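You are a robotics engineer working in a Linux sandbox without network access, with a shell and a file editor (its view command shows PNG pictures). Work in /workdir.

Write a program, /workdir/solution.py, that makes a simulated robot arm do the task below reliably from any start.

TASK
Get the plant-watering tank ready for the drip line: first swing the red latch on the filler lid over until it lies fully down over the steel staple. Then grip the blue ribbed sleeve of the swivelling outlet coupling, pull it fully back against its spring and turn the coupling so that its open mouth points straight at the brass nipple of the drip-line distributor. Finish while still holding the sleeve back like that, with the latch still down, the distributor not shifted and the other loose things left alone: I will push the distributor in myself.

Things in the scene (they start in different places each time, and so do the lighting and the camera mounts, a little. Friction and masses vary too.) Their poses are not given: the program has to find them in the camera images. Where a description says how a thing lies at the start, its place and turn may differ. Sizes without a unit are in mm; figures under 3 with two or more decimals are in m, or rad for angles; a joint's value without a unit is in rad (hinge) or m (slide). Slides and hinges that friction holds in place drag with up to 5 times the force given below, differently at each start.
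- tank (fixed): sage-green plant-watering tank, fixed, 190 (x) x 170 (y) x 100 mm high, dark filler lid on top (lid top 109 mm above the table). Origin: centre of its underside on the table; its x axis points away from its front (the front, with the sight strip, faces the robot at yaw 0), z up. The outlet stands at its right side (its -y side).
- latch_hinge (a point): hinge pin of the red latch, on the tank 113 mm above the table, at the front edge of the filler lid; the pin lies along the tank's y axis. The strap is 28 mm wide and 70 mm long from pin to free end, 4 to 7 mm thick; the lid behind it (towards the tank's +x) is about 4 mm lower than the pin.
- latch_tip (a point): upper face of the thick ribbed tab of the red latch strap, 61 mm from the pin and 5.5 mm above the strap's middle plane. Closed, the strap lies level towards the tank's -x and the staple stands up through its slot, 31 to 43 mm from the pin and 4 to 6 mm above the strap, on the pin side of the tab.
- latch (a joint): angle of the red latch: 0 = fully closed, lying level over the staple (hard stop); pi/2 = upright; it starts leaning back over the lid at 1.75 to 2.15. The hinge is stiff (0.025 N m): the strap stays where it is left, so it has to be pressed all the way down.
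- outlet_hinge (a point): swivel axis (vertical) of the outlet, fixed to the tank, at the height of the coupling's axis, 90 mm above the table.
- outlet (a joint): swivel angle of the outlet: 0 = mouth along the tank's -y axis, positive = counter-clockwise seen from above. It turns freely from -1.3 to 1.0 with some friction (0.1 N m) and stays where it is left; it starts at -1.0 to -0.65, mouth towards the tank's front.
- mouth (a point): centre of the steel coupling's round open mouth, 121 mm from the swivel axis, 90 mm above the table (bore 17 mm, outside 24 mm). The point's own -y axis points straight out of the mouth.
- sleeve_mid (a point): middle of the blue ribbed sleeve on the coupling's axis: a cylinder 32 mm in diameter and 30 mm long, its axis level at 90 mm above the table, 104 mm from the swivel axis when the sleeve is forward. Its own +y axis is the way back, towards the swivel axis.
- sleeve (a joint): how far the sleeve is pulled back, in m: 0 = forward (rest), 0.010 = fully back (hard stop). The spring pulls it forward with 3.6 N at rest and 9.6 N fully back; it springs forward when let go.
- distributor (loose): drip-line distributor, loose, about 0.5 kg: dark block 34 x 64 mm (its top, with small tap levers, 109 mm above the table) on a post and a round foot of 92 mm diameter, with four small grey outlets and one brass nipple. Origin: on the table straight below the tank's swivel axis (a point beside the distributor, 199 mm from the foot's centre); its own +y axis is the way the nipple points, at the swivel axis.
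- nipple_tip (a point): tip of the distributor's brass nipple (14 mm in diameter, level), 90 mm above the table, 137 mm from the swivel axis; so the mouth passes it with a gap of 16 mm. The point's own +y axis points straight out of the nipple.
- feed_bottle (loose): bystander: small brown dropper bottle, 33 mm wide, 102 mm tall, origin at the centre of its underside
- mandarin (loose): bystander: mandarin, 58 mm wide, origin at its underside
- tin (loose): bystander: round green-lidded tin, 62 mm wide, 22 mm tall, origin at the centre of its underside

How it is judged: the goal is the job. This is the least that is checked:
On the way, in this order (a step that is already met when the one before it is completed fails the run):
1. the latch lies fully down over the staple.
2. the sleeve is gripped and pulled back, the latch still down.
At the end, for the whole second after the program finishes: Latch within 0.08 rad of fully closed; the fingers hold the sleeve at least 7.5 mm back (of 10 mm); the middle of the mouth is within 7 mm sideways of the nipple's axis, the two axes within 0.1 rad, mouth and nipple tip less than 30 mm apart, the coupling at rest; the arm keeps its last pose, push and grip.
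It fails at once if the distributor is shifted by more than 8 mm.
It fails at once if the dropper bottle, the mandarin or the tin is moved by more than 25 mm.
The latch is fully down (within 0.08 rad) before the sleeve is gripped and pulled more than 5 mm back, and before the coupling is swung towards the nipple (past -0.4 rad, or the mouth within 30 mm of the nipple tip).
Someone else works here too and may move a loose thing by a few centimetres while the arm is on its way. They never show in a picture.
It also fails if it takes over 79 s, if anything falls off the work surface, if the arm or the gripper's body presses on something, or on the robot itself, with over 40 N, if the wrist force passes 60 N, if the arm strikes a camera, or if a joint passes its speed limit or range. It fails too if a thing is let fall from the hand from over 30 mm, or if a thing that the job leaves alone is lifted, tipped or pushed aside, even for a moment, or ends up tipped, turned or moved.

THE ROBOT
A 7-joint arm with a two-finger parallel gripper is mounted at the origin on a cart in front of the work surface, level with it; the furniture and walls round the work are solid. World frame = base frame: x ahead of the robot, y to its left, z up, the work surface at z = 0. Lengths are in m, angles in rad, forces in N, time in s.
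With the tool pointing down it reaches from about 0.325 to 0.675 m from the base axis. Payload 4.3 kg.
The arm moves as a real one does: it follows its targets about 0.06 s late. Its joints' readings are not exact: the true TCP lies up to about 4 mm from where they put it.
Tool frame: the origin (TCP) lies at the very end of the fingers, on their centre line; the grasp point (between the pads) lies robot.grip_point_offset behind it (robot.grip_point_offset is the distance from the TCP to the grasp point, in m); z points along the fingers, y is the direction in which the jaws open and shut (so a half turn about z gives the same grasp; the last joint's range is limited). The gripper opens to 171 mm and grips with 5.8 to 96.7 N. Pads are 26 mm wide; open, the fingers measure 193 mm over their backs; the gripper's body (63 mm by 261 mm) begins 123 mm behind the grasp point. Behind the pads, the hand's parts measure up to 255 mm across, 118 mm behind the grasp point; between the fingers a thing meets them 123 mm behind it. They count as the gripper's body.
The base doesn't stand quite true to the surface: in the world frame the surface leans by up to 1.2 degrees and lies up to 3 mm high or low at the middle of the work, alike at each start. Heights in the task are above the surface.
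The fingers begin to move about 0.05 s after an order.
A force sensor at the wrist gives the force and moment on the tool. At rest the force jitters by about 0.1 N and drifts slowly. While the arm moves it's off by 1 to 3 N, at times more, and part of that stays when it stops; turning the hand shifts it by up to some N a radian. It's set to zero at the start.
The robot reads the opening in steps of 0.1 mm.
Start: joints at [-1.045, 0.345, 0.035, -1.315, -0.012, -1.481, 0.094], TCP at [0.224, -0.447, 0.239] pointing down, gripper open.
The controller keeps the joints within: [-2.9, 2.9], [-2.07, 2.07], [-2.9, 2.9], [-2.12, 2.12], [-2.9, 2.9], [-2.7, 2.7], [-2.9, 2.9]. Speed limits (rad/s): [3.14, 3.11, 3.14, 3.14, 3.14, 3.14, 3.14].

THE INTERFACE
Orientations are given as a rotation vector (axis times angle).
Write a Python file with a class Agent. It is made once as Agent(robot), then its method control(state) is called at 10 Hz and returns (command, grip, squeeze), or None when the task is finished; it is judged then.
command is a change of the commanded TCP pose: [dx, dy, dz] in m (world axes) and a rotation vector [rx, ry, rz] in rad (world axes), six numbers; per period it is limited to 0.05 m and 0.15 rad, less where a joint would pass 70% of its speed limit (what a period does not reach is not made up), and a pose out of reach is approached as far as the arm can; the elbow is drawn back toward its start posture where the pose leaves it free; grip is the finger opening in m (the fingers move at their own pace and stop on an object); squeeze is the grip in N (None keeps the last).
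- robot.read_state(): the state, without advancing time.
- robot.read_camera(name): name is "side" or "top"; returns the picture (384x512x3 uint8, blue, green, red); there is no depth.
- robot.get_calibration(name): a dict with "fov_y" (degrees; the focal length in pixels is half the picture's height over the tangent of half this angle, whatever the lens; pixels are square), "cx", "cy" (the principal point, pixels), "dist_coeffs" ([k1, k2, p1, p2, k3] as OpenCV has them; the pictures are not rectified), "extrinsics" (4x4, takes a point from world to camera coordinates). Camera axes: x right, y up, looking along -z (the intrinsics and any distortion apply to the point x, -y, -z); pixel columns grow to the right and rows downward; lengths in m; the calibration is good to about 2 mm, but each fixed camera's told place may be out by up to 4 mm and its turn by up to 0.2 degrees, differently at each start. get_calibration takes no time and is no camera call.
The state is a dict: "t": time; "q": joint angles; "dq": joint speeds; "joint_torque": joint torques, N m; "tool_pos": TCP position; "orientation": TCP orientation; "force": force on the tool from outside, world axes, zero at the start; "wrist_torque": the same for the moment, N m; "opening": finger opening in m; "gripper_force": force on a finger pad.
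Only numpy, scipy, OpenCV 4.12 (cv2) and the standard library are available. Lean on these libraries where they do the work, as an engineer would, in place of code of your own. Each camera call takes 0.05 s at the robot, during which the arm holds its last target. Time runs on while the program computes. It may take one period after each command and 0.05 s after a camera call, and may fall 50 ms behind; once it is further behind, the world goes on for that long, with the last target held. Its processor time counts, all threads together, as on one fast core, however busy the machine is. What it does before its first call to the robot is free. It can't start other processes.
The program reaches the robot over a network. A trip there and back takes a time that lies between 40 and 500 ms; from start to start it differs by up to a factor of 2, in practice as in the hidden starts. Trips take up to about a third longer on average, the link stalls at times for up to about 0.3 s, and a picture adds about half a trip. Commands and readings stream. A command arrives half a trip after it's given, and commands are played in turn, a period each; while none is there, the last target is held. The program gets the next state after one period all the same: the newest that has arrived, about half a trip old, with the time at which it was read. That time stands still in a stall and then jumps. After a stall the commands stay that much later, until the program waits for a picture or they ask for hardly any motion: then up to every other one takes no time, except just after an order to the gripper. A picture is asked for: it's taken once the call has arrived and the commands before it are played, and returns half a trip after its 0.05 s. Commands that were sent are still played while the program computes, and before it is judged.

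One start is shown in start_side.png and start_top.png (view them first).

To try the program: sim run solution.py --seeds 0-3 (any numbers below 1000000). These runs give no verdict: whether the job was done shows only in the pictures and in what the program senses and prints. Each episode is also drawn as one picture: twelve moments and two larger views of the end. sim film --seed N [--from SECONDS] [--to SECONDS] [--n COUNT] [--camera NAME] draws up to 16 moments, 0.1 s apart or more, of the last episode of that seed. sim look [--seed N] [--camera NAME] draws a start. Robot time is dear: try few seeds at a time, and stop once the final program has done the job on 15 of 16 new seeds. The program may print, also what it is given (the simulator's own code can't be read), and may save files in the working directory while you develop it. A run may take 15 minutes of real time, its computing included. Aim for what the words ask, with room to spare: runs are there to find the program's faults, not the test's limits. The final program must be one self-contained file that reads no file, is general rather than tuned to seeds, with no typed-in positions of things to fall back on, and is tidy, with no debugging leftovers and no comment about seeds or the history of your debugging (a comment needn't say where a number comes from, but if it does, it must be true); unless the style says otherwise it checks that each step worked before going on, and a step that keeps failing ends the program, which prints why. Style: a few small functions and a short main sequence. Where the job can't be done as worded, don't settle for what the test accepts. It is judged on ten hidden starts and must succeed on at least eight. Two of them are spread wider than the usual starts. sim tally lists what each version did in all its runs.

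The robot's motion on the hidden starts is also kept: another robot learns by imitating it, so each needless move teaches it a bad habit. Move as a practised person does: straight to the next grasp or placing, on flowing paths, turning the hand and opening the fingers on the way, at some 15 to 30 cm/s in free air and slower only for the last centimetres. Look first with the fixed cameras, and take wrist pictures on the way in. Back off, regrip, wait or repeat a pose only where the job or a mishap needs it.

View /workdir/start_side.png

View /workdir/start_top.png

```bash
cd /workdir; ls -la; sim --help; sim run --help; sim look --help; sim film --help; nproc; python3 -c "import cv2,scipy;print(cv2.__version__,scipy.__version__)"
```

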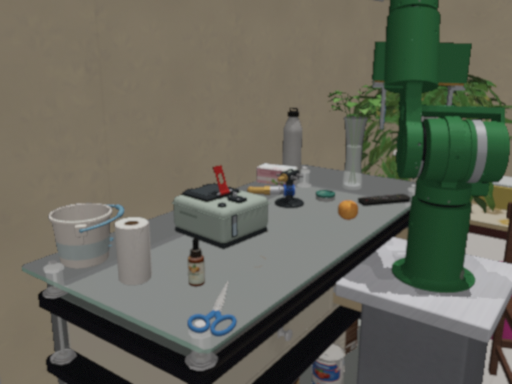

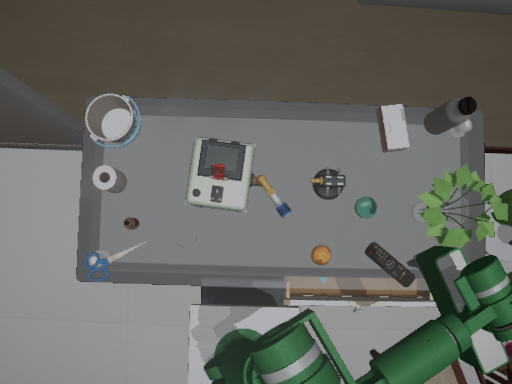

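```text
total 404
drwxr-xr-x  3 agent agent   4096 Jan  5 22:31 .
drwxr-xr-x 23 root  root    4096 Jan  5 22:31 ..
drwxr-xr-x  2 agent agent   4096 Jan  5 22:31 pics
-rw-r--r--  1 agent agent 207499 Jan  1  1970 start_side.png
-rw-r--r--  1 agent agent 191759 Jan  1  1970 start_top.png
usage: sim [-h] {run,look,film,tally} ...

positional arguments:
  {run,look,film,tally}

options:
  -h, --help            show this help message and exit
usage: sim run [-h] [--seeds SEEDS] [--film] program

positional arguments:
  program

options:
  -h, --help     show this help message and exit
  --seeds SEEDS
  --film
usage: sim look [-h] [--seed SEED] [--camera CAMERA]

options:
  -h, --help       show this help message and exit
  --seed SEED
  --camera CAMERA
usage: sim film [-h] [--seed SEED] [--from START] [--to STOP] [--n N]
                [--camera CAMERA]

options:
  -h, --help       show this help message and exit
  --seed SEED
  --from START
  --to STOP
  --n N
  --camera CAMERA
4
4.12.0 1.16.1
```

```bash
cd /workdir; mkdir -p data; cat > cap.py <<'E'
import numpy as np, cv2, pickle, time, os
class Agent:
    def __init__(s, robot):
        s.r=robot
    def control(s, st):
        r=s.r
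        d={'st':st,'off':r.grip_point_offset}
        for n in('top','side'):
            d[n]=r.read_camera(n); d[n+'_cal']=r.get_calibration(n); print(n,r.read_state()['t'])
        d['top2']=r.read_camera('top')
        k=len([f for f in os.listdir('data') if f.endswith('pkl')])
        pickle.dump(d,open(f'data/{k}.pkl','wb'))
        print(k, st, d['off'], d['top_cal'], d['side_cal'], dir(r))
        return None
E
sim run cap.py --seeds 0; ls data pics; sim look --seed 1; sim look --seed 1 --camera top; sim tally
```

```text
seed 0: ran (1.7 s)
  peaks (forces smoothed over 0.04 s; joint_speed as a share of its limit): {'wrist_N': 0.02, 'joint_speed': 0.0}
  printed:
    top 0.1083
    side 0.2417
    0 {'t': 0.0, 'q': array([-1.04519939,  0.3460722 ,  0.0345441 , -1.31602125, -0.01157069,
           -1.48090314,  0.09430342]), 'dq': array([-1.63718583e-03, -6.66043424e-04, -1.36167961e-03,  4.72049547e-05,
            8.14925494e-04,  2.37692685e-03,  1.84349563e-04]), 'joint_torque': array([-1.30935804e-01, -2.98029503e+01, -1.43132431e+00,  1.43643525e+01,
           -9.75077168e-01, -1.82939493e-02,  1.41153987e-02]), 'tool_pos': array([ 0.22407017, -0.44668357,  0.23798342]), 'orientation': array([-2.67278345e+00,  1.64966253e+00,  1.56595626e-03]), 'force': array([0., 0., 0.]), 'wrist_torque': array([-0.0043184 , -0.0027933 , -0.00649555]), 'gripper_force': 0.0, 'opening': 0.170768} 0.0115 {'fov_y': 42.16765151109331, 'cx': 253.13901730267114, 'cy': 192.3157381063581, 'dist_coeffs': array([-0.1197596,  0.       ,  0.       ,  0.       ,  0.       ]), 'extrinsics': array([[ 0.00408132, -0.99998415,  0.00387958,  0.00330424],
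           [ 0.99629708,  0.0043994 ,  0.0858649 , -0.48058555],
           [-0.08588061,  0.00351478,  0.99629924, -1.39418582],
           [ 0.        ,  0.        ,  0.        ,  1.        ]])} {'fov_y': 41.44936804297509, 'cx': 258.8764564663745, 'cy': 182.073020355772, 'dist_coeffs': array([0.01176687, 0.        , 0.        , 0.        , 0.        ]), 'extrinsics': array([[-0.81270467, -0.58230615, -0.02075273,  0.35734346],
           [ 0.13410554, -0.22158917,  0.96587471, -0.18264814],
           [-0.56703336,  0.78218782,  0.25817703, -1.09221799],
           [ 0.        ,  0.        ,  0.        ,  1.        ]])} ['IKError', '__class__', '__delattr__', '__dict__', '__dir__', '__doc__', '__eq__', '__format__', '__ge__', '__getattribute__', '__getstate__', '__gt__', '__hash__', '__init__', '__init_subclass__', '__le__', '__lt__', '__module__', '__ne__', '__new__', '__reduce__', '__reduce_ex__', '__repr__', '__setattr__', '__sizeof__', '__str__', '__subclasshook__', '__weakref__', 'get_calibration', 'grip_point_offset', 'read_camera', 'read_state']
1 run
data:
0.pkl

pics:
picture: /workdir/pics/look_1.png
picture: /workdir/pics/look_2.png
version 1, cap.py: 1 runs, on seeds 0; peak wrist force 0 N, highest fall 0 mm, largest shift of a thing to be left alone 0 mm
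The program as it stands hasn't run.
```

View /workdir/pics/look_1.png

View /workdir/pics/look_2.png

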